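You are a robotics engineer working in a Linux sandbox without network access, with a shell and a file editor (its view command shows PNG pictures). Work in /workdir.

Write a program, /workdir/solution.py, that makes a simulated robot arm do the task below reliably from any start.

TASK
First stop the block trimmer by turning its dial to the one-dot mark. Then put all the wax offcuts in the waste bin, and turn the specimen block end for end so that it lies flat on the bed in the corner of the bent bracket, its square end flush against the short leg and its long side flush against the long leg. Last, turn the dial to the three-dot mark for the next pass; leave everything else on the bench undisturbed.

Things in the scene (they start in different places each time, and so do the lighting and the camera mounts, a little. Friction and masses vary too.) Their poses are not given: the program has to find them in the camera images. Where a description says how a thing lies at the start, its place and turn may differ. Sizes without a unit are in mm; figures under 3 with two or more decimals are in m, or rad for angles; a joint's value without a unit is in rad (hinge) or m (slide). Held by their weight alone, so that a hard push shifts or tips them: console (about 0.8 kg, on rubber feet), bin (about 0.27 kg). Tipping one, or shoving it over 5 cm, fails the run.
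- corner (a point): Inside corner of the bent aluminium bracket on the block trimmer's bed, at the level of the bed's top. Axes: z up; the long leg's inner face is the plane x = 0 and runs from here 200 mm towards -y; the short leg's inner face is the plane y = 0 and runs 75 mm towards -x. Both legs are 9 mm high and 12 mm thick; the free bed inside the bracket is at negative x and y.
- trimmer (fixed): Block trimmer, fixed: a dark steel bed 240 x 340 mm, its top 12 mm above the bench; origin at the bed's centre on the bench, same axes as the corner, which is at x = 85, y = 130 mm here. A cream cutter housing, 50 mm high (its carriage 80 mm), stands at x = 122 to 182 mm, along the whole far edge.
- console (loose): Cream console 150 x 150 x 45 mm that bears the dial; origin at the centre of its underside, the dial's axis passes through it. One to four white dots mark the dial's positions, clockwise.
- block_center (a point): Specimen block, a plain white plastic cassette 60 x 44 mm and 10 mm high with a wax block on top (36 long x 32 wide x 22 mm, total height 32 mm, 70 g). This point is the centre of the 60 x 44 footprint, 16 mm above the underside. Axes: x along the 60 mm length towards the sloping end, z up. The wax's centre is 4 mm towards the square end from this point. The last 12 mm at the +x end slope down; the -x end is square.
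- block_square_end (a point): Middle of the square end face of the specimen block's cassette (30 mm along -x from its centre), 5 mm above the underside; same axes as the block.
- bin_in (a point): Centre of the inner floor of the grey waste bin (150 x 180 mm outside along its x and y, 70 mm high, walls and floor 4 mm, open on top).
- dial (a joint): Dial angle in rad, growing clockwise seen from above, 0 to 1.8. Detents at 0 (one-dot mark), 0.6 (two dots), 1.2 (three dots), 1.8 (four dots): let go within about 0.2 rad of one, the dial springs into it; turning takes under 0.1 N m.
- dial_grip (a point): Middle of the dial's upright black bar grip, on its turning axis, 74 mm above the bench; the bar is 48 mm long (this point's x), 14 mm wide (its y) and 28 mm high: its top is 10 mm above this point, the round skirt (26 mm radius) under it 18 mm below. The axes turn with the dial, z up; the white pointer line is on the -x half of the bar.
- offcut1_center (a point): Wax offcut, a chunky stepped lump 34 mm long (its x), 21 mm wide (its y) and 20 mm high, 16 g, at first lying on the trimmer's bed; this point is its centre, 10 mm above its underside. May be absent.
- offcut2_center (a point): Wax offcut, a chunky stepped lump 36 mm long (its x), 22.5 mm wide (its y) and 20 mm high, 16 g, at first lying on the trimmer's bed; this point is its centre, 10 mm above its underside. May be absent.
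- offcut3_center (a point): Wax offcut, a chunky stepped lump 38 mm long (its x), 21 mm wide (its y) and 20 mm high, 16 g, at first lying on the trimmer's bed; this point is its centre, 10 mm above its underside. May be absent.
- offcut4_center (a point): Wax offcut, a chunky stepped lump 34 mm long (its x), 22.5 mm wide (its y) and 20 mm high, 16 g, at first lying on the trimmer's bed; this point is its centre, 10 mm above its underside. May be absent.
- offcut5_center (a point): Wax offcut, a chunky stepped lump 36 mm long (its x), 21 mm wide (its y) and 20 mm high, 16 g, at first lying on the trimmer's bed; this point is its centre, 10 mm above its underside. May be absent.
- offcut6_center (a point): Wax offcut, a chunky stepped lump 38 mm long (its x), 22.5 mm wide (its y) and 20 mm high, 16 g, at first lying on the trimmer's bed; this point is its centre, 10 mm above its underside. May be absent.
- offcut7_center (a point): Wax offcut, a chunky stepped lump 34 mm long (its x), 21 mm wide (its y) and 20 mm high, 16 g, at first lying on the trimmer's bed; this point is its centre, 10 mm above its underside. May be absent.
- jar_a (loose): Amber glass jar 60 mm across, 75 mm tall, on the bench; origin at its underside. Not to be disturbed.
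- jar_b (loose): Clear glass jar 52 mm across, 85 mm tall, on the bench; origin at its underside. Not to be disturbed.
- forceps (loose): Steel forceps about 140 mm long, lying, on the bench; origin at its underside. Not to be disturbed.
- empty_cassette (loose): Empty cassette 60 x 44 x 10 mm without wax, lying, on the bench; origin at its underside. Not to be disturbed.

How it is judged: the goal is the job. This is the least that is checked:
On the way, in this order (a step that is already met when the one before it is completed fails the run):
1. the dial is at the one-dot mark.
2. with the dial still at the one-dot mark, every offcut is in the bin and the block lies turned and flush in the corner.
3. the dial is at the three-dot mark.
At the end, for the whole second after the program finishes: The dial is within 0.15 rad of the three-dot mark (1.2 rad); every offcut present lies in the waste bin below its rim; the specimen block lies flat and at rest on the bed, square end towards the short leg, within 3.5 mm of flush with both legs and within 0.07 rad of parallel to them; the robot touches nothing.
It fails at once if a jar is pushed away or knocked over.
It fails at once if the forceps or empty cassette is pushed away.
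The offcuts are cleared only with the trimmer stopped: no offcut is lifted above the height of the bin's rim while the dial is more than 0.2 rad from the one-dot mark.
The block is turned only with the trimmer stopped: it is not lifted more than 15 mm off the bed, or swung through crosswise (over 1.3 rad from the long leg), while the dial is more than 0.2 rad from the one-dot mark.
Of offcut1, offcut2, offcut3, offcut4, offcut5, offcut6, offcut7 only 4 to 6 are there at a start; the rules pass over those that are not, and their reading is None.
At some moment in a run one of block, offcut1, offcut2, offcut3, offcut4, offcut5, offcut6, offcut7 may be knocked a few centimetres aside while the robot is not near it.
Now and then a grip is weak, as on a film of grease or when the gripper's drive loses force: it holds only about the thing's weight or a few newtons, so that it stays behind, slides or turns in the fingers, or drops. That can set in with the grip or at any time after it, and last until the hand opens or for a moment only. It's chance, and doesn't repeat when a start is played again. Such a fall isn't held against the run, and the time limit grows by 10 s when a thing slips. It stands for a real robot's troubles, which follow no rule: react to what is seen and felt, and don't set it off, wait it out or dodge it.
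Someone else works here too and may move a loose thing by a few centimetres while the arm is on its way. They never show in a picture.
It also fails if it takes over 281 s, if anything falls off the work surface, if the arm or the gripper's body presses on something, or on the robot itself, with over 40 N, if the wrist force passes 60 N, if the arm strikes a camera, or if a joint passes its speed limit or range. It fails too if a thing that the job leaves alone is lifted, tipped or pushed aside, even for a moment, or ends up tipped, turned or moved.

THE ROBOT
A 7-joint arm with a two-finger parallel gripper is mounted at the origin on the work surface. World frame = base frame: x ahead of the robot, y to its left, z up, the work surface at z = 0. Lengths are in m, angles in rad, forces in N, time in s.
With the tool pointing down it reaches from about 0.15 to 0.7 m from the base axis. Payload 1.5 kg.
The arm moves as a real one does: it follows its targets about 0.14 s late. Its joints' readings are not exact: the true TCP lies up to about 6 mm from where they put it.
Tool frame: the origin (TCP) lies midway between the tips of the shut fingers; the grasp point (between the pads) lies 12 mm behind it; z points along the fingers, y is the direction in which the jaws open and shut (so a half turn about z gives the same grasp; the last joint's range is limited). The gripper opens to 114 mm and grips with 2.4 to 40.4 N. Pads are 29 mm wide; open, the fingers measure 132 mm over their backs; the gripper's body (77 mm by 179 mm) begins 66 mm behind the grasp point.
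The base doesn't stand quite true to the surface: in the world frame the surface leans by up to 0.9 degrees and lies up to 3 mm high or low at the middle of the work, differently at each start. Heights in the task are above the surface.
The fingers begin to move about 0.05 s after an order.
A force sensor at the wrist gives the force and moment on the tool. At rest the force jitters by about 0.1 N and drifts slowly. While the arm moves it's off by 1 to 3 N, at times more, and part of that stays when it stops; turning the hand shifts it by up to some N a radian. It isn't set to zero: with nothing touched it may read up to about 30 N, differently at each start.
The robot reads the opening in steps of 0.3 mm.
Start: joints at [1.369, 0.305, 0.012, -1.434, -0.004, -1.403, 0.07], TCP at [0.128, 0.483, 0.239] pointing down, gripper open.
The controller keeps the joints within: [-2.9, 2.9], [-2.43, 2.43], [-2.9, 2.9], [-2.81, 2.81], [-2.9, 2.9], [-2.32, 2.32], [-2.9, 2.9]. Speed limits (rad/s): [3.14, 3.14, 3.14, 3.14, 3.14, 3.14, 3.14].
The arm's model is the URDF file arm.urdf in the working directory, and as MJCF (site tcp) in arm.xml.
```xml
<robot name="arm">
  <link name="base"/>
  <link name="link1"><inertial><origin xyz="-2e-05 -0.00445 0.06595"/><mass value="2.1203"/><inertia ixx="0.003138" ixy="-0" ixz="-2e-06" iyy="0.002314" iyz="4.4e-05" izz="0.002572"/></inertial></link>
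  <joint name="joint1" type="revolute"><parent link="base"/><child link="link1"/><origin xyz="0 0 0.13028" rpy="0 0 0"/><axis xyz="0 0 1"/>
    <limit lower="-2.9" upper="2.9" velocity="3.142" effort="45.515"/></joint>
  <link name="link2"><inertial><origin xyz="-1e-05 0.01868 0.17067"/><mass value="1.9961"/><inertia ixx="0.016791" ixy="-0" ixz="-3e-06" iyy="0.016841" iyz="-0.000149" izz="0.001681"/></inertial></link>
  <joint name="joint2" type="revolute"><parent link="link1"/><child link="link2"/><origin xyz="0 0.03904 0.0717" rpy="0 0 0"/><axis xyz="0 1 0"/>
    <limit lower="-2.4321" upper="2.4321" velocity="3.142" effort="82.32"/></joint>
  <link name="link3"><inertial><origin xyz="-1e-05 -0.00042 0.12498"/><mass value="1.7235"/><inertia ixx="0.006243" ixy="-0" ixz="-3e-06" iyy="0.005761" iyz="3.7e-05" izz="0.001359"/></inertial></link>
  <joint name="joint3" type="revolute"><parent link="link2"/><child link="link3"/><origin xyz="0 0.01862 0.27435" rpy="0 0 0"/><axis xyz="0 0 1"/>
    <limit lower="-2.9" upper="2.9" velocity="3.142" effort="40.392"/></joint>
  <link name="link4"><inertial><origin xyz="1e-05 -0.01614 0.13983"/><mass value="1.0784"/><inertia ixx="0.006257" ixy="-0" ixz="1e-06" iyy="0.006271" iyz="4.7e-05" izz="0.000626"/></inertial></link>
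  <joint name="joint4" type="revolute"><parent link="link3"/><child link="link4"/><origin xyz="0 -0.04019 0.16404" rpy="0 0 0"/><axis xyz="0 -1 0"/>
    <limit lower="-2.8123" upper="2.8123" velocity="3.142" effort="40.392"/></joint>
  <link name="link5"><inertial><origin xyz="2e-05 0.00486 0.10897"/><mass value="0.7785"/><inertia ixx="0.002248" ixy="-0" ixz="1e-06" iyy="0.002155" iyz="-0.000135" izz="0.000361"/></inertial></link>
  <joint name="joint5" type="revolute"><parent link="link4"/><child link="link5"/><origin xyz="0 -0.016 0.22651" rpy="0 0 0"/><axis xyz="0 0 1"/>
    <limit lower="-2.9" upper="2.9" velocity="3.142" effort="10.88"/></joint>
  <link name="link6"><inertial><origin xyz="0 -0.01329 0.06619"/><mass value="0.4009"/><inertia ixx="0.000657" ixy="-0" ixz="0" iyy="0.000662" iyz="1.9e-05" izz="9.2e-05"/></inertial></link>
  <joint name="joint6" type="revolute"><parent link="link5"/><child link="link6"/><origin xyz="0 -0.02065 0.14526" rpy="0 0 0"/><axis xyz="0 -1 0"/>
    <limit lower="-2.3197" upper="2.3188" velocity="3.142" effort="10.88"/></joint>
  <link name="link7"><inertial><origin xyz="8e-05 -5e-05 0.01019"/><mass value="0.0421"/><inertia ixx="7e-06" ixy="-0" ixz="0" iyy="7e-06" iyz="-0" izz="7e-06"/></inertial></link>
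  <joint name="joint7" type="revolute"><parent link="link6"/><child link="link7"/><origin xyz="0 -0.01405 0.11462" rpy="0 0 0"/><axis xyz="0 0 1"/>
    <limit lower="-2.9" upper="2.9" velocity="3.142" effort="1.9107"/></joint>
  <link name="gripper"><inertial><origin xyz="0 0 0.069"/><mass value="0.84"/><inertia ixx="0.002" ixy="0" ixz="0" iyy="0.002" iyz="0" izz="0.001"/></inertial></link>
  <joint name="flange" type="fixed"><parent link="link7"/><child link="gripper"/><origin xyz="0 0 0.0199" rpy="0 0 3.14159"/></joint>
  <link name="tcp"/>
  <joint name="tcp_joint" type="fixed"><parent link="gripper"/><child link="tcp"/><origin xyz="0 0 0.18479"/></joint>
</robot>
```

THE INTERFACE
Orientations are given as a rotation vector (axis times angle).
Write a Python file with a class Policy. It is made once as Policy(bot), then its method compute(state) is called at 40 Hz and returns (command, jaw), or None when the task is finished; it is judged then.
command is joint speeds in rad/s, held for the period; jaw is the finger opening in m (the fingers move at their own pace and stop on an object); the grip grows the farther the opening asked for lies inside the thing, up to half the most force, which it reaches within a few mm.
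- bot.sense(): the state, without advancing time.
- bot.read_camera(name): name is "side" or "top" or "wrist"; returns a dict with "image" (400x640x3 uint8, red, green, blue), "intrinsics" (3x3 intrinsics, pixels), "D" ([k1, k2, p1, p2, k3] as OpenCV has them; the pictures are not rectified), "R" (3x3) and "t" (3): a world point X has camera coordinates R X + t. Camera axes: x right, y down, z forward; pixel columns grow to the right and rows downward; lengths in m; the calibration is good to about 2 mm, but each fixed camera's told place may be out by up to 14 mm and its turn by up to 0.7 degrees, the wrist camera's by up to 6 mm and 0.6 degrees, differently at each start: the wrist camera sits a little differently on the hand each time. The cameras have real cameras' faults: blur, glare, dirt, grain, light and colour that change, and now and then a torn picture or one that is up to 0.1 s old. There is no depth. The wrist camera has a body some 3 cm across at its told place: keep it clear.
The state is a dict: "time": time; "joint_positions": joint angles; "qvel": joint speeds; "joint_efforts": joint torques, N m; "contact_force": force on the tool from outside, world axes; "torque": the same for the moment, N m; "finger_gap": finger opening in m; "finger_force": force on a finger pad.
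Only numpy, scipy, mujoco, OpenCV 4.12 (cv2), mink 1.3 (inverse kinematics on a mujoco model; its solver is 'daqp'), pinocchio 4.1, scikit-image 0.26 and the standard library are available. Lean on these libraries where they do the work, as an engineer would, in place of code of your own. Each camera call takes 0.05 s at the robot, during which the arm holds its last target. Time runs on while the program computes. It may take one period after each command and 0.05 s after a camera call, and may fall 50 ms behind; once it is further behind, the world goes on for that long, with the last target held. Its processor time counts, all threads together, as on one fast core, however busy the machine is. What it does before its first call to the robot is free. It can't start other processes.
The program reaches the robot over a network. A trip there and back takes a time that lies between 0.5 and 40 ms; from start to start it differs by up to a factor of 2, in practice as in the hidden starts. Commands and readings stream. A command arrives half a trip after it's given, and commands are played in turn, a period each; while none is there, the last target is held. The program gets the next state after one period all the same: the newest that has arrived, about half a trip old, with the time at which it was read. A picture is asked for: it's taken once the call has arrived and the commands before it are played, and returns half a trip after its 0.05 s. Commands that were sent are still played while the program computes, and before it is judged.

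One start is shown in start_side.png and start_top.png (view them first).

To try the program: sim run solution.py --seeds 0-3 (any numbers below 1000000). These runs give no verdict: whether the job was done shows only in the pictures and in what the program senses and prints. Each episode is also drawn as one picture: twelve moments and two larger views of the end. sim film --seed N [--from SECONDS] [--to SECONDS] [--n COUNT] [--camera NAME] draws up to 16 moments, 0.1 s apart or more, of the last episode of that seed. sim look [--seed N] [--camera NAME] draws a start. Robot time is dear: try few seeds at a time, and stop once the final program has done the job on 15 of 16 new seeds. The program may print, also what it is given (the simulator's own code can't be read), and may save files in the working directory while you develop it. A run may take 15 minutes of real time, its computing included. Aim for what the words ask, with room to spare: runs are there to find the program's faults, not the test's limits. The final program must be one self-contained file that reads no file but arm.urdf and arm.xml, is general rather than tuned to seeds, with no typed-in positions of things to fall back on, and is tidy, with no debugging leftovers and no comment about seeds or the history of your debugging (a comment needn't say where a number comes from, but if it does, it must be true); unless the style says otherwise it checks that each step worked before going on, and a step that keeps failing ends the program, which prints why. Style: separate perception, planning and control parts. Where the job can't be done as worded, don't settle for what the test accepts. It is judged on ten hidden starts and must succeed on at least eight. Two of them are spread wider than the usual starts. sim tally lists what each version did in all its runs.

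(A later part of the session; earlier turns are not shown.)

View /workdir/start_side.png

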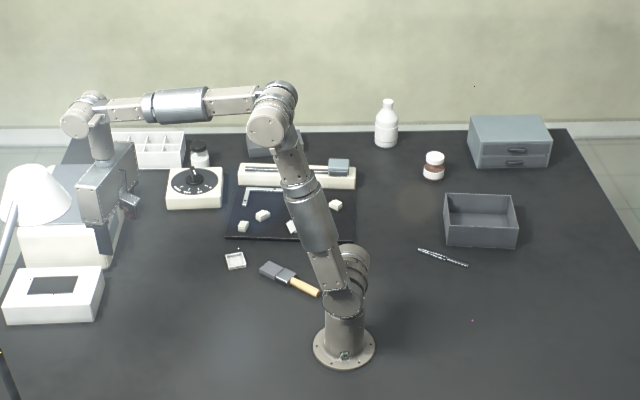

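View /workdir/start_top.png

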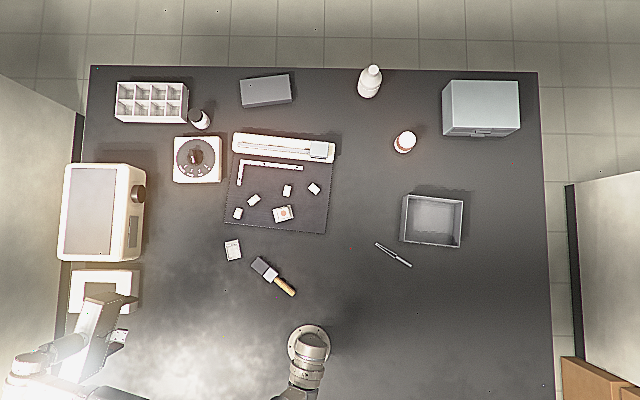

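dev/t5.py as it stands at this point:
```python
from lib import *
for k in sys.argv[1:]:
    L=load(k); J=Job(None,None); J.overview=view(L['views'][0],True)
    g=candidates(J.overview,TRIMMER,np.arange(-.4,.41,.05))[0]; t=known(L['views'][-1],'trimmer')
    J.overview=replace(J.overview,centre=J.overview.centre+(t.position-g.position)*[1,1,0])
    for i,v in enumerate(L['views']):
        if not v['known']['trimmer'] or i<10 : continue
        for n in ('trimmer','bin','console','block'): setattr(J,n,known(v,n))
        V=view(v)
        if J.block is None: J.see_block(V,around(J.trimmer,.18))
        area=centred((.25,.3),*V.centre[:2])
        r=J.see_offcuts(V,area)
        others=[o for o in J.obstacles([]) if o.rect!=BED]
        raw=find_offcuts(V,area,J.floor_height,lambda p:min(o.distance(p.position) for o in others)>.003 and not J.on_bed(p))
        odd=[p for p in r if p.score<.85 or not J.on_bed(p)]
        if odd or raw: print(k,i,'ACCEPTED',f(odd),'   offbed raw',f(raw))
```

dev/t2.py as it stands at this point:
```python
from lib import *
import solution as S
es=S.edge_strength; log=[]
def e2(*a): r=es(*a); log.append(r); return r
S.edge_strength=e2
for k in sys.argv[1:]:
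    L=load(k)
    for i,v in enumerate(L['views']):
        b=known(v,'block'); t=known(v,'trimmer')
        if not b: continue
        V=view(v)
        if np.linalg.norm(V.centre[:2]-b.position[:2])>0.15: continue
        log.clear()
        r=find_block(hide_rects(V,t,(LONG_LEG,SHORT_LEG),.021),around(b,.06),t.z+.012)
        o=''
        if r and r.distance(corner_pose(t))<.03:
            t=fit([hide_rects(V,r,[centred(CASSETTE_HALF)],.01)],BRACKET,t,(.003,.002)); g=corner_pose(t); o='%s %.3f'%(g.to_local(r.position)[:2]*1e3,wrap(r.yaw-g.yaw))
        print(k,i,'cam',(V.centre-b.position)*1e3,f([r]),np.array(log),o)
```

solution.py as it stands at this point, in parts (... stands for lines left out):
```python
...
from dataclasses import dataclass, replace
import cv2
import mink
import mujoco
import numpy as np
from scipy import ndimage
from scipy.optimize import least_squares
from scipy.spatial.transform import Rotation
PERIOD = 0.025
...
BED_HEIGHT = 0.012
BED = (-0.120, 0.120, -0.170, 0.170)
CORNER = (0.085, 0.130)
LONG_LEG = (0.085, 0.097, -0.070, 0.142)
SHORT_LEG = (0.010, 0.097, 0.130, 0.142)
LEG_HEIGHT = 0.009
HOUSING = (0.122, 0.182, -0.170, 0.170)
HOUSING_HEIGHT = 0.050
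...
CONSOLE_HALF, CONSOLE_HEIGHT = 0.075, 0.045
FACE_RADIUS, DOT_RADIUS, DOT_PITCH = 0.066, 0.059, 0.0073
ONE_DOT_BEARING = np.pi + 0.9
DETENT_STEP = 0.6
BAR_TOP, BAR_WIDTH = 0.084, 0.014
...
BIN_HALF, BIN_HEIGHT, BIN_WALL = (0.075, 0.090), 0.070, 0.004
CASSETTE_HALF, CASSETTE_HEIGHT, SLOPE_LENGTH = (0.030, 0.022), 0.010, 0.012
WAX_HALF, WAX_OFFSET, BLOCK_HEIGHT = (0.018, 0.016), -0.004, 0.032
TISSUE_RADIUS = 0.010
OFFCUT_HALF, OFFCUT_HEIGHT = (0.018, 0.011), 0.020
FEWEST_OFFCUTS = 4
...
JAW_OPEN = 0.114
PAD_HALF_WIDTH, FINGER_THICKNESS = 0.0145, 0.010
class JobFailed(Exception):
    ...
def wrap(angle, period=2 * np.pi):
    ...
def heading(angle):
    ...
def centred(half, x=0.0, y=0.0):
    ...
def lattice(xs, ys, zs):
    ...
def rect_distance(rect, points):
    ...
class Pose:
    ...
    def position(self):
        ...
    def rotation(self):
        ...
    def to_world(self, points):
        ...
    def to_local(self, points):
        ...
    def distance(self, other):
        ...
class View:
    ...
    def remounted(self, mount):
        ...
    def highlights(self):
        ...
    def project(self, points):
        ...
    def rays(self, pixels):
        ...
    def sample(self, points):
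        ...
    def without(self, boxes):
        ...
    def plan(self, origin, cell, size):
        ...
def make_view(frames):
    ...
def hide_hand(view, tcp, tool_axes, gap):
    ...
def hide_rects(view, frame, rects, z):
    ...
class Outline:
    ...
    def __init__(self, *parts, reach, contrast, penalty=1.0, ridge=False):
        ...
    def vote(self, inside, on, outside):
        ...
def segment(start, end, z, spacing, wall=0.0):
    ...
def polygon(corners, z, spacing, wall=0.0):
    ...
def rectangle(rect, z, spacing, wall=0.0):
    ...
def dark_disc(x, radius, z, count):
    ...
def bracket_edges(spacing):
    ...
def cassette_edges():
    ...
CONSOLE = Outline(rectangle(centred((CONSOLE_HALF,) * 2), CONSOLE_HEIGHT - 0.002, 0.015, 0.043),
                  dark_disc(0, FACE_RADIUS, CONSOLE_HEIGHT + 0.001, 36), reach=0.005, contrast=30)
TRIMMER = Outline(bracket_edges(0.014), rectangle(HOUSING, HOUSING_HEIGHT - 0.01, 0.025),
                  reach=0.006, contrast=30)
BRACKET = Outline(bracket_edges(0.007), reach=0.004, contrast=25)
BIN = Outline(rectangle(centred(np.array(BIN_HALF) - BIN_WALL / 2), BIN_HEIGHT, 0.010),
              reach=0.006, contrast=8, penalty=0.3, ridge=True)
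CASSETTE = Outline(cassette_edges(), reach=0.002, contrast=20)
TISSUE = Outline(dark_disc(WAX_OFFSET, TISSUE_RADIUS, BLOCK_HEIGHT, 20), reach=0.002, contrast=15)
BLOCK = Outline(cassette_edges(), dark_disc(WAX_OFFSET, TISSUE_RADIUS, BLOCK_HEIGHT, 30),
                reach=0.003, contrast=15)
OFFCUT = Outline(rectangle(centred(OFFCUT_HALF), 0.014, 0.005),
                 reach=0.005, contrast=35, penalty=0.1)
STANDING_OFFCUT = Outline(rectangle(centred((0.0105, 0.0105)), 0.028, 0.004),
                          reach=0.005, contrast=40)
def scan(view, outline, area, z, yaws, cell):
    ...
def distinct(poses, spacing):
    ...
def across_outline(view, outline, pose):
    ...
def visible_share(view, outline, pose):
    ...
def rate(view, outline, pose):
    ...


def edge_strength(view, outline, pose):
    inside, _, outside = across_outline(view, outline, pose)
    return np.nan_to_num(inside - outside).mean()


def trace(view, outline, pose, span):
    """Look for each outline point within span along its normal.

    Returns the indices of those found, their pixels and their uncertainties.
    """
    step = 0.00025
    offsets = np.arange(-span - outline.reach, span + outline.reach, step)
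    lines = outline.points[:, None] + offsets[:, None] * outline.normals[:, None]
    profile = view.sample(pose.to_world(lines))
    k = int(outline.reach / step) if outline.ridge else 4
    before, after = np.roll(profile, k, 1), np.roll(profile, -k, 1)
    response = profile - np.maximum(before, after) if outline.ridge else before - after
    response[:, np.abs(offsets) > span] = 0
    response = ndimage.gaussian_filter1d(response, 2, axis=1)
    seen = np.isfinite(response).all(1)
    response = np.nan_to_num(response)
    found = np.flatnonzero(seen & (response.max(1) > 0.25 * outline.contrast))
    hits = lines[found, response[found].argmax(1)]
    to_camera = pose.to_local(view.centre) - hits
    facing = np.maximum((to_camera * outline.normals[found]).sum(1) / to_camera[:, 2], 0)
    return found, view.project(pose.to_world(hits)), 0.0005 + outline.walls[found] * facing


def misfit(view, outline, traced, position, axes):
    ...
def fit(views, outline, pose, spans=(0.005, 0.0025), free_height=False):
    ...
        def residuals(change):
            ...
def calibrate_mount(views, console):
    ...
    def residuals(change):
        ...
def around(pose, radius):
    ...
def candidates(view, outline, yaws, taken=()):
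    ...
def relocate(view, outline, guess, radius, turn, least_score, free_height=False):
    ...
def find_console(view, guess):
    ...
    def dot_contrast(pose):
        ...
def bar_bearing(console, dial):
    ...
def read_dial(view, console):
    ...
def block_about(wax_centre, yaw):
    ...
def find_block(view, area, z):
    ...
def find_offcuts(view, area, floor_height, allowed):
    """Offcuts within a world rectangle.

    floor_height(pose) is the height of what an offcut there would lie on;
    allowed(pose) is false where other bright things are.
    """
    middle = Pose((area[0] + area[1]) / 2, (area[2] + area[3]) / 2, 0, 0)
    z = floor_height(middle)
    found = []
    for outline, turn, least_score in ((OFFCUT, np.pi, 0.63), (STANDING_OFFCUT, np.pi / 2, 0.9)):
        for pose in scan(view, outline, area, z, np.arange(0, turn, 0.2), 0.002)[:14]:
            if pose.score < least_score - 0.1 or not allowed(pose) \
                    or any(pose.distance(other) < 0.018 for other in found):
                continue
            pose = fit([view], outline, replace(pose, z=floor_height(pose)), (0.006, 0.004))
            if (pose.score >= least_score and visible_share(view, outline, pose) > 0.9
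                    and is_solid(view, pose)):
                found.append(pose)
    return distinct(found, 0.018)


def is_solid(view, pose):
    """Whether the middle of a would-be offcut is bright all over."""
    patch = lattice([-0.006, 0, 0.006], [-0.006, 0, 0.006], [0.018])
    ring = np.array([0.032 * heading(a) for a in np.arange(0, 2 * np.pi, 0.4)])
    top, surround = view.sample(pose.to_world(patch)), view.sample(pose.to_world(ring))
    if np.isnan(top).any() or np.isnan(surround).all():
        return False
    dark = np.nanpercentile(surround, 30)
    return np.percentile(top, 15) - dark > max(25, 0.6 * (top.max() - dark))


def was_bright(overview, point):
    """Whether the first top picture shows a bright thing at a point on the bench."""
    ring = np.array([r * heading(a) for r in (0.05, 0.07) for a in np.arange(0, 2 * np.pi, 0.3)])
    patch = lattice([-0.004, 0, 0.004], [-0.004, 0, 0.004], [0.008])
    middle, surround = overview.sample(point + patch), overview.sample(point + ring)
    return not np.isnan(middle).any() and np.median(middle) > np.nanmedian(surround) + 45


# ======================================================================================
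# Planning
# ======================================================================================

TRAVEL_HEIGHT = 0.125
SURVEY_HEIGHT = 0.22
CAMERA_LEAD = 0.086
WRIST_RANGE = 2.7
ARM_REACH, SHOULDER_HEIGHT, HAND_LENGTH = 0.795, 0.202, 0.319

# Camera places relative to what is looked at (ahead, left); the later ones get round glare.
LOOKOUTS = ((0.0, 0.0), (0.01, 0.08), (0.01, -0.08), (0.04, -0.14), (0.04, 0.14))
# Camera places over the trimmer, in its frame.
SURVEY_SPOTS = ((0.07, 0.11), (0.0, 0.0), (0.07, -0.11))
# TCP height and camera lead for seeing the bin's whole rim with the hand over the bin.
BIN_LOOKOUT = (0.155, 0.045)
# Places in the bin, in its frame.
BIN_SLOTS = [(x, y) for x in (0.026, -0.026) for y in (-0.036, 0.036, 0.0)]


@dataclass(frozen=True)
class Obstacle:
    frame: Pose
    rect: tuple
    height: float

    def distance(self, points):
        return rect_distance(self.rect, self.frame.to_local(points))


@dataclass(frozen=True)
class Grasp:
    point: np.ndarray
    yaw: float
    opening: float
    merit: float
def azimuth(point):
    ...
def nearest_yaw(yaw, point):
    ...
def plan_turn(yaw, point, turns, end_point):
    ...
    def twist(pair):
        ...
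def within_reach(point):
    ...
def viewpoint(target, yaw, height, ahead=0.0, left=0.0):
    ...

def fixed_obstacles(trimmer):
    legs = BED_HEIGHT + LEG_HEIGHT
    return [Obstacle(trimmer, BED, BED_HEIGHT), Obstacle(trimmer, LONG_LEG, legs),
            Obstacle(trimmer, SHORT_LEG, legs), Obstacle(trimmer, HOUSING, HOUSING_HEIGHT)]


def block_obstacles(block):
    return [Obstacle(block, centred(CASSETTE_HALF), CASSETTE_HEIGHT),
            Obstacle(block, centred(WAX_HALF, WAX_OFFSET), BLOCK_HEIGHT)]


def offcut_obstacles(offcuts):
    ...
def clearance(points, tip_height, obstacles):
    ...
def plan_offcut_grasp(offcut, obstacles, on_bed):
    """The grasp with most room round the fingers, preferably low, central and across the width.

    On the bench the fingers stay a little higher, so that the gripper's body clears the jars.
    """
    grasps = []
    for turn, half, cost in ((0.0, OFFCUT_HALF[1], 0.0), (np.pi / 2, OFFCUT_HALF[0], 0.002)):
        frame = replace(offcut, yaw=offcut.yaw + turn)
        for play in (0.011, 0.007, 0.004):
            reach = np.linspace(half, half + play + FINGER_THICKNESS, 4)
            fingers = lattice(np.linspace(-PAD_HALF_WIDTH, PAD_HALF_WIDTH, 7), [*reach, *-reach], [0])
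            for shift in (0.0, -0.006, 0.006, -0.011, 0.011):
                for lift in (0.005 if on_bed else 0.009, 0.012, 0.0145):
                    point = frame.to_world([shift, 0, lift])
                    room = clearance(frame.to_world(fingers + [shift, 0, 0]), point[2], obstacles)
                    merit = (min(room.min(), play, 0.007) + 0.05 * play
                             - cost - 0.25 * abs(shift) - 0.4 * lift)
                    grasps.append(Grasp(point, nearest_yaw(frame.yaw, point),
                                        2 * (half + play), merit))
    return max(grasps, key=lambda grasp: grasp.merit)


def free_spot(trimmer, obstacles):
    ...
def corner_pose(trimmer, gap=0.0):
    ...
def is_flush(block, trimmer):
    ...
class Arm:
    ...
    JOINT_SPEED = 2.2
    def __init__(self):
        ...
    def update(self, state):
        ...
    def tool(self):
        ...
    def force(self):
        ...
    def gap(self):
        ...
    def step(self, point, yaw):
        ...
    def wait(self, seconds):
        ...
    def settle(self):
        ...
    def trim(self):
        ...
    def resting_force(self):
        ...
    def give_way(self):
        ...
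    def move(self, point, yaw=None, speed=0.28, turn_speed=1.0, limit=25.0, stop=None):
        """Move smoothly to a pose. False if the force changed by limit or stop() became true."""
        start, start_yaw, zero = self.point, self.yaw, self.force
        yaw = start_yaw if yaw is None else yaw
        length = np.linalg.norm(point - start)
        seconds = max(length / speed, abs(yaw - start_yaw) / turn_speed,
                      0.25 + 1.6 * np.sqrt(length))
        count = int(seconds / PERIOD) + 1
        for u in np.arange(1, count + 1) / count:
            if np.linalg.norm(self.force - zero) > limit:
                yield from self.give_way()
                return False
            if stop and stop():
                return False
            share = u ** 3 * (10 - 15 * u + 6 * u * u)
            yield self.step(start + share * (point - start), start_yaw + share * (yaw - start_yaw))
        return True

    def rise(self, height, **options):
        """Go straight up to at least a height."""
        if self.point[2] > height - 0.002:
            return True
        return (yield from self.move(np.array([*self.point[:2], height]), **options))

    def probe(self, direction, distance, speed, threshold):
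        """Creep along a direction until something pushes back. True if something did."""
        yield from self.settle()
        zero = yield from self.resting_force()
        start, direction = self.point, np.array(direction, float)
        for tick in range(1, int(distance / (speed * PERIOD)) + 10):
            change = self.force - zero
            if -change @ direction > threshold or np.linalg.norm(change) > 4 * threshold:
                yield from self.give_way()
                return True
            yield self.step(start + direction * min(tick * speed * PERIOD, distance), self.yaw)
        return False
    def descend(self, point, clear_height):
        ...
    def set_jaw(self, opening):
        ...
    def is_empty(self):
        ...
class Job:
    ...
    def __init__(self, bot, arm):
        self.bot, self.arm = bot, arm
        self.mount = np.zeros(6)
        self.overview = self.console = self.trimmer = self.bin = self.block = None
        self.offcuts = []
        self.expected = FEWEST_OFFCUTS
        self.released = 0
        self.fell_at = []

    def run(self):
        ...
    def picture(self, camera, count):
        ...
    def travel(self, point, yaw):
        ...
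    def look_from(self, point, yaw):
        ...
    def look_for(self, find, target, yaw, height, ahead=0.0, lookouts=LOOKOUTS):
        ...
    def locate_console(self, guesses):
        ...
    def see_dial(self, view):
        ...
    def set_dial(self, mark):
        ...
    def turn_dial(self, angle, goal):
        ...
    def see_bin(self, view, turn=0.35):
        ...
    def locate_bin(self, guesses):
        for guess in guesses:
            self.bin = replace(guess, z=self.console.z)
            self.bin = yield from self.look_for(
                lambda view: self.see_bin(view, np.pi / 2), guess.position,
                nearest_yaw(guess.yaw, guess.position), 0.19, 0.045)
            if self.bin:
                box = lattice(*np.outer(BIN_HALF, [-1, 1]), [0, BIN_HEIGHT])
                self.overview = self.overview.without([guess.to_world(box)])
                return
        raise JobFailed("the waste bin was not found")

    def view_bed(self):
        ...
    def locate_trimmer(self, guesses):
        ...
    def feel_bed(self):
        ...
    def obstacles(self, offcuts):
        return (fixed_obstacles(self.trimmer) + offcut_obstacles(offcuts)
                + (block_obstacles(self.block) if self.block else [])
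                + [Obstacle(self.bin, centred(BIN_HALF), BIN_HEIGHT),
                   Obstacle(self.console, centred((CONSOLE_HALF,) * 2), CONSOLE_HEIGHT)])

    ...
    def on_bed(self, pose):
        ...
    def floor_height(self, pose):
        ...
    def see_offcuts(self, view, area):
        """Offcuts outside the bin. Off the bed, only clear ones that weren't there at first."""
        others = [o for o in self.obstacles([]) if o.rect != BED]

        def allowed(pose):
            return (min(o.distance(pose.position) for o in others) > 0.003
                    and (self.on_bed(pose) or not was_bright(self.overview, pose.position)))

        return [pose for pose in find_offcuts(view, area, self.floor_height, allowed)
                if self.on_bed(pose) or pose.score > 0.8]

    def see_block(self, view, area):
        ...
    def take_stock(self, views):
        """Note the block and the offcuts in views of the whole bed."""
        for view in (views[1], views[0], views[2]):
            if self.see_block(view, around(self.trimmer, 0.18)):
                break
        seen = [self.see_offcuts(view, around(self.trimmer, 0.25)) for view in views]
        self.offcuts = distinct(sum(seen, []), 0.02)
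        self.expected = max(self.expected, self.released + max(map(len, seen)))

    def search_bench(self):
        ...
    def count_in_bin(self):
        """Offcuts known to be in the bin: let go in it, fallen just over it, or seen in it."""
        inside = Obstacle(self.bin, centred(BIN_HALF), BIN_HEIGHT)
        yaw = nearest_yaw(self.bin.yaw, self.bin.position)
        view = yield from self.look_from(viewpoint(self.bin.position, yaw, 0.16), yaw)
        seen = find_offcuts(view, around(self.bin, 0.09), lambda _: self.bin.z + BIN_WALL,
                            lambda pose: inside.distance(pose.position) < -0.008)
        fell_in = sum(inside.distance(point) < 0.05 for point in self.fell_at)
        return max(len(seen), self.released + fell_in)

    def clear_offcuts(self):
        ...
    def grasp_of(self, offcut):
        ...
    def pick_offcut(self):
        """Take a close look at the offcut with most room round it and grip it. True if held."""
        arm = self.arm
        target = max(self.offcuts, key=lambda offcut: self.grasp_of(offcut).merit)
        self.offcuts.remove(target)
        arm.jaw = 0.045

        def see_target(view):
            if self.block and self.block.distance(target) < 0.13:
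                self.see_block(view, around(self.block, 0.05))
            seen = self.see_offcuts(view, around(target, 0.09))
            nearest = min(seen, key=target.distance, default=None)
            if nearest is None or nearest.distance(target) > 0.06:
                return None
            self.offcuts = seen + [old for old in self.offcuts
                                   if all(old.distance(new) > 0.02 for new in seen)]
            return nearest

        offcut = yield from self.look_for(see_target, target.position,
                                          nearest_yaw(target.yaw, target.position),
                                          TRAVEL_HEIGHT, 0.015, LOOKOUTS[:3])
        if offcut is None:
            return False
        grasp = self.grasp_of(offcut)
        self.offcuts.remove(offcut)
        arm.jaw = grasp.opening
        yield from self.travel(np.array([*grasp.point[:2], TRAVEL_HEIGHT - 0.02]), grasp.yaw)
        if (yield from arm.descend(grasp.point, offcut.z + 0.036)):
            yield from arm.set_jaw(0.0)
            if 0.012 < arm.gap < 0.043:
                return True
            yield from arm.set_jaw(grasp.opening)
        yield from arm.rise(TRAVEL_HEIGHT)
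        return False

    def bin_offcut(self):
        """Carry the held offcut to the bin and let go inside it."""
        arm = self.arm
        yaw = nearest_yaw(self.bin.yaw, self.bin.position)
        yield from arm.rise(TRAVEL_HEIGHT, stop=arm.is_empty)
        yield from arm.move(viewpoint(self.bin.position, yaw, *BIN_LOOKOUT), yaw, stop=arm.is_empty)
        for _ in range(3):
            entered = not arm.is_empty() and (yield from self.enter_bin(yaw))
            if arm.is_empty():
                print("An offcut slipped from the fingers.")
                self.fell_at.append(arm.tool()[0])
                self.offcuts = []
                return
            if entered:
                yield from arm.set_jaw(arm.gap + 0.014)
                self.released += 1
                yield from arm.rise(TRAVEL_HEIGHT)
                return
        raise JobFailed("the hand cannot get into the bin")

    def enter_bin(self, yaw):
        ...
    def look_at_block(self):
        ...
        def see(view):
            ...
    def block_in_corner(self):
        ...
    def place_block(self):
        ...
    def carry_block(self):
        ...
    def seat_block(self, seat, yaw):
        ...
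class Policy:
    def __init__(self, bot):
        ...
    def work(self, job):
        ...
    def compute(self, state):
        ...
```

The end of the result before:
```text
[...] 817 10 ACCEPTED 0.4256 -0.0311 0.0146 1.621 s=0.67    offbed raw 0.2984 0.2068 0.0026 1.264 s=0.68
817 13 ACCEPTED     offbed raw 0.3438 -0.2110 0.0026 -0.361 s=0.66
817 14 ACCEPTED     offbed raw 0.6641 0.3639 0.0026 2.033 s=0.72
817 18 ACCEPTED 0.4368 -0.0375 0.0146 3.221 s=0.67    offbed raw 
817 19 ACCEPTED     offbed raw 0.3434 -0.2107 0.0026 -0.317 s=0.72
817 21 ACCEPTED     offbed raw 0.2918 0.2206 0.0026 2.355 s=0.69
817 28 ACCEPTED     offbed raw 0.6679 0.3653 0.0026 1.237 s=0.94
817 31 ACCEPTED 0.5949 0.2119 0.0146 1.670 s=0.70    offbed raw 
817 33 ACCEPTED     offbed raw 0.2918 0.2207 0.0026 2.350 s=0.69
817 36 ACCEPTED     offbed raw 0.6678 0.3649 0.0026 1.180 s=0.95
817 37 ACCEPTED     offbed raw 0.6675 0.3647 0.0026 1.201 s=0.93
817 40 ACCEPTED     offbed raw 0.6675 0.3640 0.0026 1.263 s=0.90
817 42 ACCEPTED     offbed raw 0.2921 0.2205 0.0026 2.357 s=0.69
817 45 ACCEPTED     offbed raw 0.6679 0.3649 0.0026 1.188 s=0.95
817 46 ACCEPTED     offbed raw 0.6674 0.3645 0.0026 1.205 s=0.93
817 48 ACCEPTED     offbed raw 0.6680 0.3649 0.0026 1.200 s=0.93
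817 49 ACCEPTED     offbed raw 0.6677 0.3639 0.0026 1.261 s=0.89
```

```bash
cd /workdir; python - <<'E'
from dev.lib import *
ims=[]
for k,i,p in ((941,24,(.5675,.2484,.03)),(104,22,(.4275,.5058,.02)),(817,31,(.5949,.2119,.03)),(817,28,(.6679,.3653,.02)),(104,18,(.2974,.2245,.02)),(104,10,(.5053,-.0086,.025)),(104,19,(.4958,-.2325,.02)),(775,12,(.4963,.1824,.03))):
    v=load(k)['views'][i]; V=view(v); u=V.project(np.array(p)).astype(int)
    I=cv2.copyMakeBorder(img(v),80,80,80,80,0)[max(u[1],0):,max(u[0],0):][:160,:160]; ims.append(cv2.drawMarker(cv2.resize(I,(320,320)),(160,160),(0,0,255)))
cv2.imwrite('pics/v.png',np.vstack([np.hstack(ims[i:i+4]) for i in (0,4)]))
E
```

View /workdir/pics/v.png

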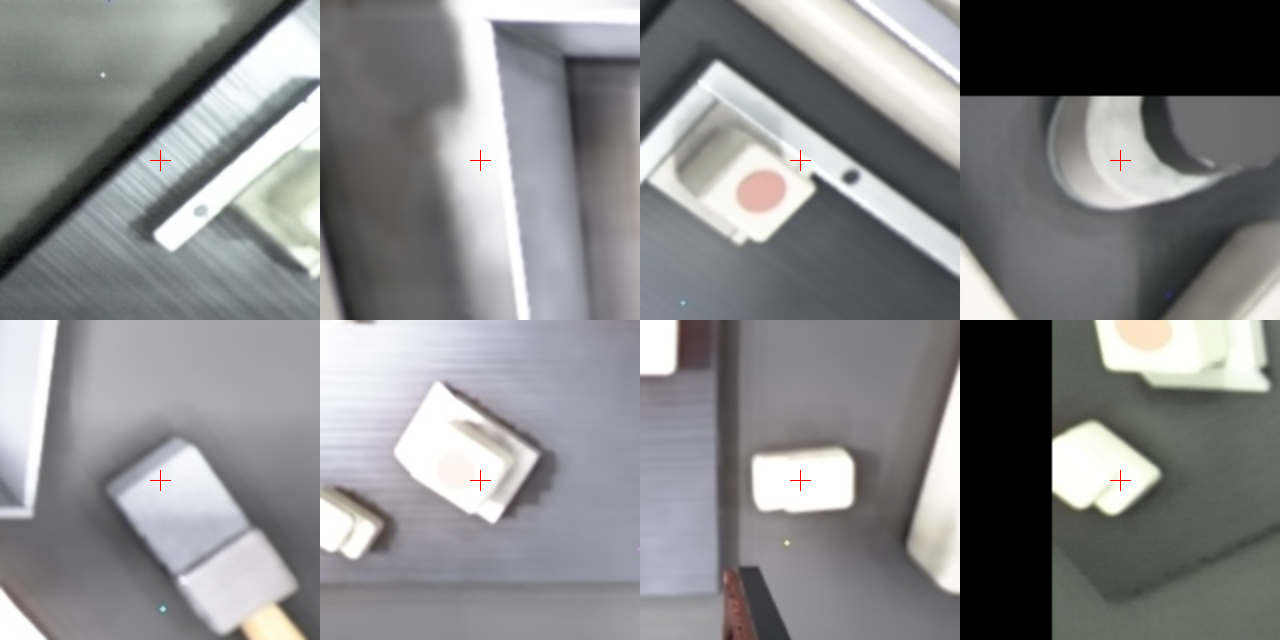

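```bash
cd /workdir; python - <<'E'
s=open('solution.py').read()
def rep(a,b):
    global s
    assert s.count(a)==1,a
    s=s.replace(a,b)
a=s.index("def trace("); b=s.index("    to_camera =")
s=s[:a]+'''def sharpest(view, outline, pose, span):
    """For each outline point, the sharpest step within span along its normal, and its height."""
    step = 0.00025
    offsets = np.arange(-span - outline.reach, span + outline.reach, step)
    lines = outline.points[:, None] + offsets[:, None] * outline.normals[:, None]
    profile = view.sample(pose.to_world(lines))
    k = int(outline.reach / step) if outline.ridge else 4
    before, after = np.roll(profile, k, 1), np.roll(profile, -k, 1)
    response = profile - np.maximum(before, after) if outline.ridge else before - after
    response[:, np.abs(offsets) > span] = 0
    response = ndimage.gaussian_filter1d(response, 2, axis=1)
    response[np.isnan(response).any(1)] = 0
    return lines[np.arange(len(lines)), response.argmax(1)], response.max(1)


def trace(view, outline, pose, span):
    """The indices of the outline points found in a view, their pixels and their uncertainties."""
    hits, steps = sharpest(view, outline, pose, span)
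    found = np.flatnonzero(steps > 0.25 * outline.contrast)
    hits = hits[found]
'''+s[b:]
a=s.index("def is_solid"); b=s.index("def was_bright")
s=s[:a]+'''def is_lump(view, outline, pose):
    """Whether a would-be offcut is bright all over and, unlike glare, has three sharp sides."""
    patch = lattice([-0.006, 0, 0.006], [-0.006, 0, 0.006], [0.018])
    ring = np.array([0.032 * heading(a) for a in np.arange(0, 2 * np.pi, 0.4)])
    top, surround = view.sample(pose.to_world(patch)), view.sample(pose.to_world(ring))
    if np.isnan(top).any() or np.isnan(surround).all():
        return False
    dark = np.nanpercentile(surround, 30)
    contrast = np.percentile(top, 15) - dark
    steps = sharpest(view, outline, pose, 0.005)[1]
    sides = sorted(np.median(steps[outline.normals @ heading(k * np.pi / 2) > 0.9])
                   for k in range(4))
    return contrast > max(25, 0.6 * (top.max() - dark)) and sides[1] > 0.2 * contrast


'''+s[b:]
rep("is_solid(view, pose)","is_lump(view, outline, pose)")
rep('''        others = [o for o in self.obstacles([]) if o.rect != BED]

        def allowed(pose):
            return (min(o.distance(pose.position) for o in others) > 0.003
                    and (self.on_bed(pose) or not was_bright(self.overview, pose.position)))
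''','''        bare = view.without(other.corners() for other in self.obstacles([]) if other.rect != BED)

        def allowed(pose):
            return (np.isfinite(bare.sample(pose.to_world([[0, 0, 0.014]]))).all()
                    and all(pose.distance(phantom) > 0.012 for phantom in self.phantoms)
                    and (self.on_bed(pose) or not was_bright(self.overview, pose.position)))
''')
rep("if self.on_bed(pose) or pose.score > 0.8]","if self.on_bed(pose) or pose.score > 0.85]")
rep('''        return rect_distance(self.rect, self.frame.to_local(points))
''','''        return rect_distance(self.rect, self.frame.to_local(points))

    def corners(self):
        return self.frame.to_world(lattice(self.rect[:2], self.rect[2:], [0, self.height]))
''')
rep('''                box = lattice(*np.outer(BIN_HALF, [-1, 1]), [0, BIN_HEIGHT])
                self.overview = self.overview.without([guess.to_world(box)])
''','''                self.overview = self.overview.without([bin_obstacle(guess).corners()])
''')
rep('''def block_obstacles''','''def bin_obstacle(pose):
    return Obstacle(pose, centred(BIN_HALF), BIN_HEIGHT)


def block_obstacles''')
rep("inside = Obstacle(self.bin, centred(BIN_HALF), BIN_HEIGHT)","inside = bin_obstacle(self.bin)")
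rep("[Obstacle(self.bin, centred(BIN_HALF), BIN_HEIGHT),","[bin_obstacle(self.bin),")
rep('''        self.fell_at = []
''','''        self.fell_at = []
        self.phantoms = []
''')
rep('''        self.expected = max(self.expected, self.released + max(map(len, seen)))
''','''        certain = max(sum(p.score > 0.95 and self.on_bed(p) for p in poses) for poses in seen)
        self.expected = max(self.expected, self.released + certain)
''')
rep('''        grasp = self.grasp_of(offcut)
        self.offcuts.remove(offcut)
''','''        grasp = self.grasp_of(offcut)
        self.offcuts.remove(offcut)
        if not self.on_bed(offcut) and not (yield from self.lies_on_bench(offcut, yaw)):
            self.phantoms.append(offcut)
            return False
''')
rep('''        offcut = yield from self.look_for(see_target, target.position,
                                          nearest_yaw(target.yaw, target.position),
                                          TRAVEL_HEIGHT, 0.015, LOOKOUTS[:3])
''','''        yaw = nearest_yaw(target.yaw, target.position)
        offcut = yield from self.look_for(see_target, target.position, yaw, TRAVEL_HEIGHT, 0.015)
''')
rep('''                return True
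            yield from arm.set_jaw(grasp.opening)
        yield from arm.rise(TRAVEL_HEIGHT)
        return False
''','''                return True
            if arm.is_empty():
                self.phantoms.append(offcut)
            yield from arm.set_jaw(grasp.opening)
        yield from arm.rise(TRAVEL_HEIGHT)
        return False

    def lies_on_bench(self, offcut, yaw):
        """Whether a second view puts an offcut at the same place, as it won't a part of a jar."""
        def see_again(view):
            seen = self.see_offcuts(view, around(offcut, 0.03))
            return any(offcut.distance(other) < 0.007 for other in seen) or None

        return (yield from self.look_for(see_again, offcut.position, yaw, TRAVEL_HEIGHT, 0.015,
                                         LOOKOUTS[1:3] + ((0.08, 0.0),)))
''')
rep('''                self.offcuts = []
                return
''','''                self.offcuts, self.phantoms = [], []
                return
''')
open('solution.py','w').write(s)
s=open('dev/t5.py').read()
s=s.replace("        others=[","        import solution as S\n        for p in r:\n            st=sharpest(V,OFFCUT,p,.005)[1]; sides=sorted(np.median(st[OFFCUT.normals@heading(k_*np.pi/2)>.9]) for k_ in range(4)); top=V.sample(p.to_world([[0,0,.018]]))[0]; ring=np.nanpercentile(V.sample(p.to_world(np.array([.032*heading(a) for a in np.arange(0,6.28,.4)]))),30); print('S',k,i,'%.2f %.2f %.2f'%(sides[1]/(top-ring),sides[0]/(top-ring),p.score))\n        others=[")
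open('dev/t5.py','w').write(s)
E
ls data/r*.pkl | cut -c7-9 | OMP_NUM_THREADS=1 xargs -n1 -P4 python dev/t5.py > /tmp/o; grep ACC /tmp/o | cut -c1-200; grep ^S /tmp/o | sort -k4 -n | awk 'NR<14||NR%10==0'
```

```text
775 10 ACCEPTED 0.5036 0.1828 0.0127 0.300 s=0.77    offbed raw 
775 12 ACCEPTED 0.4963 0.1824 0.0127 1.880 s=0.69    offbed raw 
775 19 ACCEPTED     offbed raw 0.5103 -0.1626 0.0007 0.118 s=0.70
540 11 ACCEPTED     offbed raw 0.2663 0.1542 0.0019 2.169 s=0.74 | 0.3104 0.1821 0.0019 2.129 s=0.65
540 13 ACCEPTED     offbed raw 0.2664 0.1542 0.0019 2.157 s=0.74 | 0.3103 0.1819 0.0019 2.124 s=0.65
540 15 ACCEPTED     offbed raw 0.2665 0.1542 0.0019 2.156 s=0.74 | 0.3105 0.1819 0.0019 2.122 s=0.65
540 17 ACCEPTED     offbed raw 0.2662 0.1544 0.0019 2.167 s=0.73 | 0.3103 0.1819 0.0019 2.118 s=0.64
540 19 ACCEPTED     offbed raw 0.2663 0.1543 0.0019 2.164 s=0.72 | 0.3103 0.1819 0.0019 2.124 s=0.63
540 20 ACCEPTED     offbed raw 0.3166 0.1855 0.0019 2.151 s=0.72
540 21 ACCEPTED     offbed raw 0.2664 0.1542 0.0019 2.160 s=0.72 | 0.3103 0.1819 0.0019 2.119 s=0.63
540 25 ACCEPTED     offbed raw 0.3168 0.1846 0.0019 2.118 s=0.69
559 19 ACCEPTED     offbed raw 0.2215 0.1332 0.0019 2.166 s=0.76 | 0.2667 0.1608 0.0019 2.151 s=0.70
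559 28 ACCEPTED 0.5182 0.1747 0.0139 2.018 s=0.75    offbed raw 
559 29 ACCEPTED     offbed raw 0.2222 0.1323 0.0019 2.161 s=0.76 | 0.2665 0.1612 0.0019 2.138 s=0.71
559 32 ACCEPTED 0.5178 0.1745 0.0139 1.976 s=0.74 | 0.5488 0.1772 0.0139 0.951 s=0.73    offbed raw 
559 33 ACCEPTED 0.5172 0.1746 0.0139 1.995 s=0.74 | 0.5473 0.1776 0.0139 0.942 s=0.73    offbed raw 
559 40 ACCEPTED     offbed raw 0.2217 0.1330 0.0019 2.170 s=0.76 | 0.2665 0.1609 0.0019 2.166 s=0.71
559 43 ACCEPTED 0.5180 0.1747 0.0139 1.934 s=0.73    offbed raw 
879 10 ACCEPTED 0.5641 0.1805 0.0126 2.708 s=0.63    offbed raw 
879 13 ACCEPTED     offbed raw 0.2823 0.1932 0.0006 2.100 s=0.68
879 15 ACCEPTED     offbed raw 0.6791 -0.3476 0.0006 0.626 s=0.69
879 19 ACCEPTED     offbed raw 0.2820 0.1935 0.0006 2.105 s=0.69
879 29 ACCEPTED     offbed raw 0.3779 -0.2138 0.0006 1.108 s=0.69
104 10 ACCEPTED 0.4946 -0.2332 -0.0016 1.654 s=1.00 | 0.5053 -0.0086 0.0104 3.027 s=0.73    offbed raw 0.4946 -0.2332 -0.0016 1.654 s=1.00
104 11 ACCEPTED 0.6050 -0.0817 0.0171 1.626 s=0.85 | 0.6201 -0.1484 0.0171 1.955 s=0.81 | 0.5598 -0.1568 0.0171 -0.084 s=0.68    offbed raw 
104 12 ACCEPTED     offbed raw 0.2941 0.2239 0.0051 2.271 s=0.80
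104 14 ACCEPTED     offbed raw 0.2962 0.2227 0.0051 1.386 s=0.80 | 0.2529 0.1918 0.0051 2.249 s=0.69
104 16 ACCEPTED     offbed raw 0.2964 0.2205 0.0051 1.271 s=0.79 | 0.4388 0.2833 0.0051 -0.042 s=0.72 | 0.2529 0.1920 0.0051 2.263 s=0.69
104 17 ACCEPTED 0.4968 -0.2304 0.0051 1.551 s=1.00    offbed raw 0.4968 -0.2304 0.0051 1.551 s=1.00
104 18 ACCEPTED     offbed raw 0.2974 0.2245 0.0051 1.979 s=0.86 | 0.2528 0.1921 0.0051 2.257 s=0.68 | 0.2906 0.5840 0.0051 2.569 s=0.68
104 19 ACCEPTED 0.4958 -0.2325 0.0051 1.541 s=1.00    offbed raw 0.4958 -0.2325 0.0051 1.541 s=1.00
104 20 ACCEPTED     offbed raw 0.2977 0.2249 0.0051 1.909 s=0.85 | 0.2528 0.1920 0.0051 2.242 s=0.69
104 21 ACCEPTED 0.4936 -0.2345 0.0051 1.619 s=1.00    offbed raw 0.4936 -0.2345 0.0051 1.619 s=1.00
104 22 ACCEPTED     offbed raw 0.2978 0.2219 0.0051 1.804 s=0.86 | 0.4393 0.2837 0.0051 -0.103 s=0.67 | 0.2411 0.1948 0.0051 0.694 s=0.65
104 27 ACCEPTED     offbed raw 0.2971 0.2189 0.0051 2.236 s=0.68
104 34 ACCEPTED     offbed raw 0.2977 0.2183 0.0051 2.229 s=0.68
104 41 ACCEPTED     offbed raw 0.2978 0.2183 0.0051 2.232 s=0.69
104 48 ACCEPTED     offbed raw 0.2976 0.2184 0.0051 2.227 s=0.68
104 55 ACCEPTED     offbed raw 0.2983 0.2176 0.0051 2.278 s=0.68
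817 10 ACCEPTED 0.4256 -0.0311 0.0146 1.621 s=0.67    offbed raw 
817 21 ACCEPTED     offbed raw 0.2918 0.2206 0.0026 2.355 s=0.69
817 28 ACCEPTED     offbed raw 0.6679 0.3653 0.0026 1.237 s=0.94
817 33 ACCEPTED     offbed raw 0.2918 0.2207 0.0026 2.350 s=0.69
817 36 ACCEPTED     offbed raw 0.6678 0.3649 0.0026 1.180 s=0.95
817 37 ACCEPTED     offbed raw 0.6675 0.3647 0.0026 1.201 s=0.93
817 40 ACCEPTED     offbed raw 0.6675 0.3640 0.0026 1.263 s=0.90
817 42 ACCEPTED     offbed raw 0.2921 0.2205 0.0026 2.357 s=0.69
817 45 ACCEPTED     offbed raw 0.6679 0.3649 0.0026 1.188 s=0.95
817 46 ACCEPTED     offbed raw 0.6674 0.3645 0.0026 1.205 s=0.93
817 48 ACCEPTED     offbed raw 0.6680 0.3649 0.0026 1.200 s=0.93
817 49 ACCEPTED     offbed raw 0.6677 0.3639 0.0026 1.261 s=0.89
941 24 ACCEPTED 0.5675 0.2484 0.0150 0.203 s=0.84 | 0.5991 0.2493 0.0150 3.071 s=0.69    offbed raw 
941 25 ACCEPTED 0.5849 0.2484 0.0150 3.016 s=0.83    offbed raw 
S 941 24 0.15 0.15 0.84
S 941 24 0.16 0.01 0.69
S 941 25 0.16 0.03 0.83
S 559 43 0.24 0.02 0.73
S 559 28 0.25 0.06 0.75
S 817 10 0.25 0.07 0.67
S 104 10 0.26 0.02 0.73
S 559 32 0.31 0.06 0.74
S 559 33 0.33 0.06 0.74
S 559 32 0.34 0.20 0.73
S 559 39 0.34 0.14 0.86
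S 559 33 0.35 0.28 0.73
S 879 10 0.40 0.04 0.63
S 104 10 0.54 0.40 1.00
S 559 10 0.66 0.62 1.00
S 775 10 0.68 0.00 0.77
S 941 17 0.72 0.68 1.00
S 104 15 0.77 0.75 1.00
S 879 20 0.78 0.75 1.00
S 879 12 0.86 0.79 1.00
```

```bash
cd /workdir; python - <<'E'
s=open('solution.py').read()
def rep(a,b):
    global s
    assert s.count(a)==1,a
    s=s.replace(a,b)
rep("sides[1] > 0.2 * contrast","sides[1] > 0.3 * contrast")
rep('''            if self.block and self.block.distance(target) < 0.13:
                self.see_block(view, around(self.block, 0.05))
''','''            self.see_block(view, around(target, 0.11))
''')
rep("    opening: float\n","    width: float\n    opening: float\n")
rep("2 * (half + play), merit))","2 * half, 2 * (half + play), merit))")
rep("if 0.012 < arm.gap < 0.043:","if 0.012 < arm.gap < grasp.width + 0.006:")
open('solution.py','w').write(s)
E
cat > dev/inject.py <<'E'

_c2=Policy.compute; _I={'n':0,'until':-1,'b':0}
def compute(s,st):
    r=_c2(s,st)
    if r is None: return r
    j=_P['job']; A=s.arm; t=st['time']; p=A.tool()[0]
    if j.bin and j.trimmer and t>_I['until']+5 and st['finger_force']>5:
        d=bin_obstacle(j.bin).distance(p)
        if p[2]>0.09 and ((_I['n']==0 and d<0.085) or (_I['n']==1 and j.released>=2 and d<0.0)):
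            _I['n']+=1; _I['until']=t+0.35; _I['jaw']=st['finger_gap']+0.012; _say('INJECT drop d=%.3f'%d); print('inject',round(t,1))
        if not _I['b'] and abs(st['finger_gap']-.032)<.001 and abs(st['qvel'][6])>0.5 and p[2]<0.05:
            _I['b']=1; _I['until']=t+0.35; _I['jaw']=.042; _say('INJECT block'); print('inject block',round(t,1))
    return (r[0],_I['jaw']) if t<_I['until'] else r
Policy.compute=compute
E
cat solution.py dev/tail.py dev/inject.py > dev/injected.py; sim run dev/injected.py --seeds 24,98,87,86
```

```text
seed 24: ran (175.62 s, 4.83 s of it while the program computed)
  peaks (forces smoothed over 0.04 s; joint_speed as a share of its limit): {'wrist_N': 13.88, 'joint_speed': 0.72}; upsets: ['bin was moved 35 mm at 24.3 s', 'offcut3 knocked at 30.7 s']
  printed:
    inject 46.2
    An offcut slipped from the fingers.
    inject 94.8
    An offcut slipped from the fingers.
    inject block 146.8
    Done: offcuts in the bin, block in the corner, dial at three dots.
    log 104 released 4 [' 173.8    FLUSH True off [ 1.3359 -0.1346] yaw 0.007 trimmer (0.5627 -0.0270 0.0051 -0.000 s0.99)']
seed 98: ran (180.96 s, 4.97 s of it while the program computed)
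  peaks (forces smoothed over 0.04 s; joint_speed as a share of its limit): {'wrist_N': 5.61, 'joint_speed': 0.72}; upsets: ['bin was moved 30 mm at 20.8 s', 'offcut1 knocked at 36.7 s']
  printed:
    inject 46.4
    An offcut slipped from the fingers.
    inject 91.0
    An offcut slipped from the fingers.
    Done: offcuts in the bin, block in the corner, dial at three dots.
    log 900 released 6 [' 179.2    FLUSH True off [0.0763 0.8141] yaw -0.003 trimmer (0.5999 0.0035 0.0044 -0.059 s1.00)']
seed 87: ran (233.69 s, 10.82 s of it while the program computed)
  peaks (forces smoothed over 0.04 s; joint_speed as a share of its limit): {'wrist_N': 5.28, 'joint_speed': 0.57}; upsets: ['offcut1 knocked at 12.4 s', 'bin was moved 30 mm at 20.8 s']
  printed:
    inject 42.5
    An offcut slipped from the fingers.
    inject 89.3
    An offcut slipped from the fingers.
    Stopped: the block does not come to lie flush in the corner.
    log 471 released 4 [' 217.0    FLUSH False off [  46.2613 -112.7275] yaw 3.093 trimmer (0.6125 0.0661 0.0003 -0.004 s1.00)']
seed 86: ran (180.12 s, 4.92 s of it while the program computed)
  peaks (forces smoothed over 0.04 s; joint_speed as a share of its limit): {'wrist_N': 8.9, 'joint_speed': 0.73}; upsets: ['offcut7 knocked at 13.1 s']
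  printed:
    inject 44.3
    An offcut slipped from the fingers.
    inject 88.3
    An offcut slipped from the fingers.
    inject block 135.9
    Done: offcuts in the bin, block in the corner, dial at three dots.
    log 530 released 5 [' 178.2    FLUSH True off [0.4642 1.0588] yaw 0.001 trimmer (0.4709 -0.0276 0.0059 -0.048 s0.98)']
seed 24 drawn, picture: /workdir/pics/film_17_24.png
seed 86 drawn, picture: /workdir/pics/film_17_86.png
seed 87 drawn, picture: /workdir/pics/film_17_87.png
seed 98 drawn, picture: /workdir/pics/film_17_98.png
4 run
```

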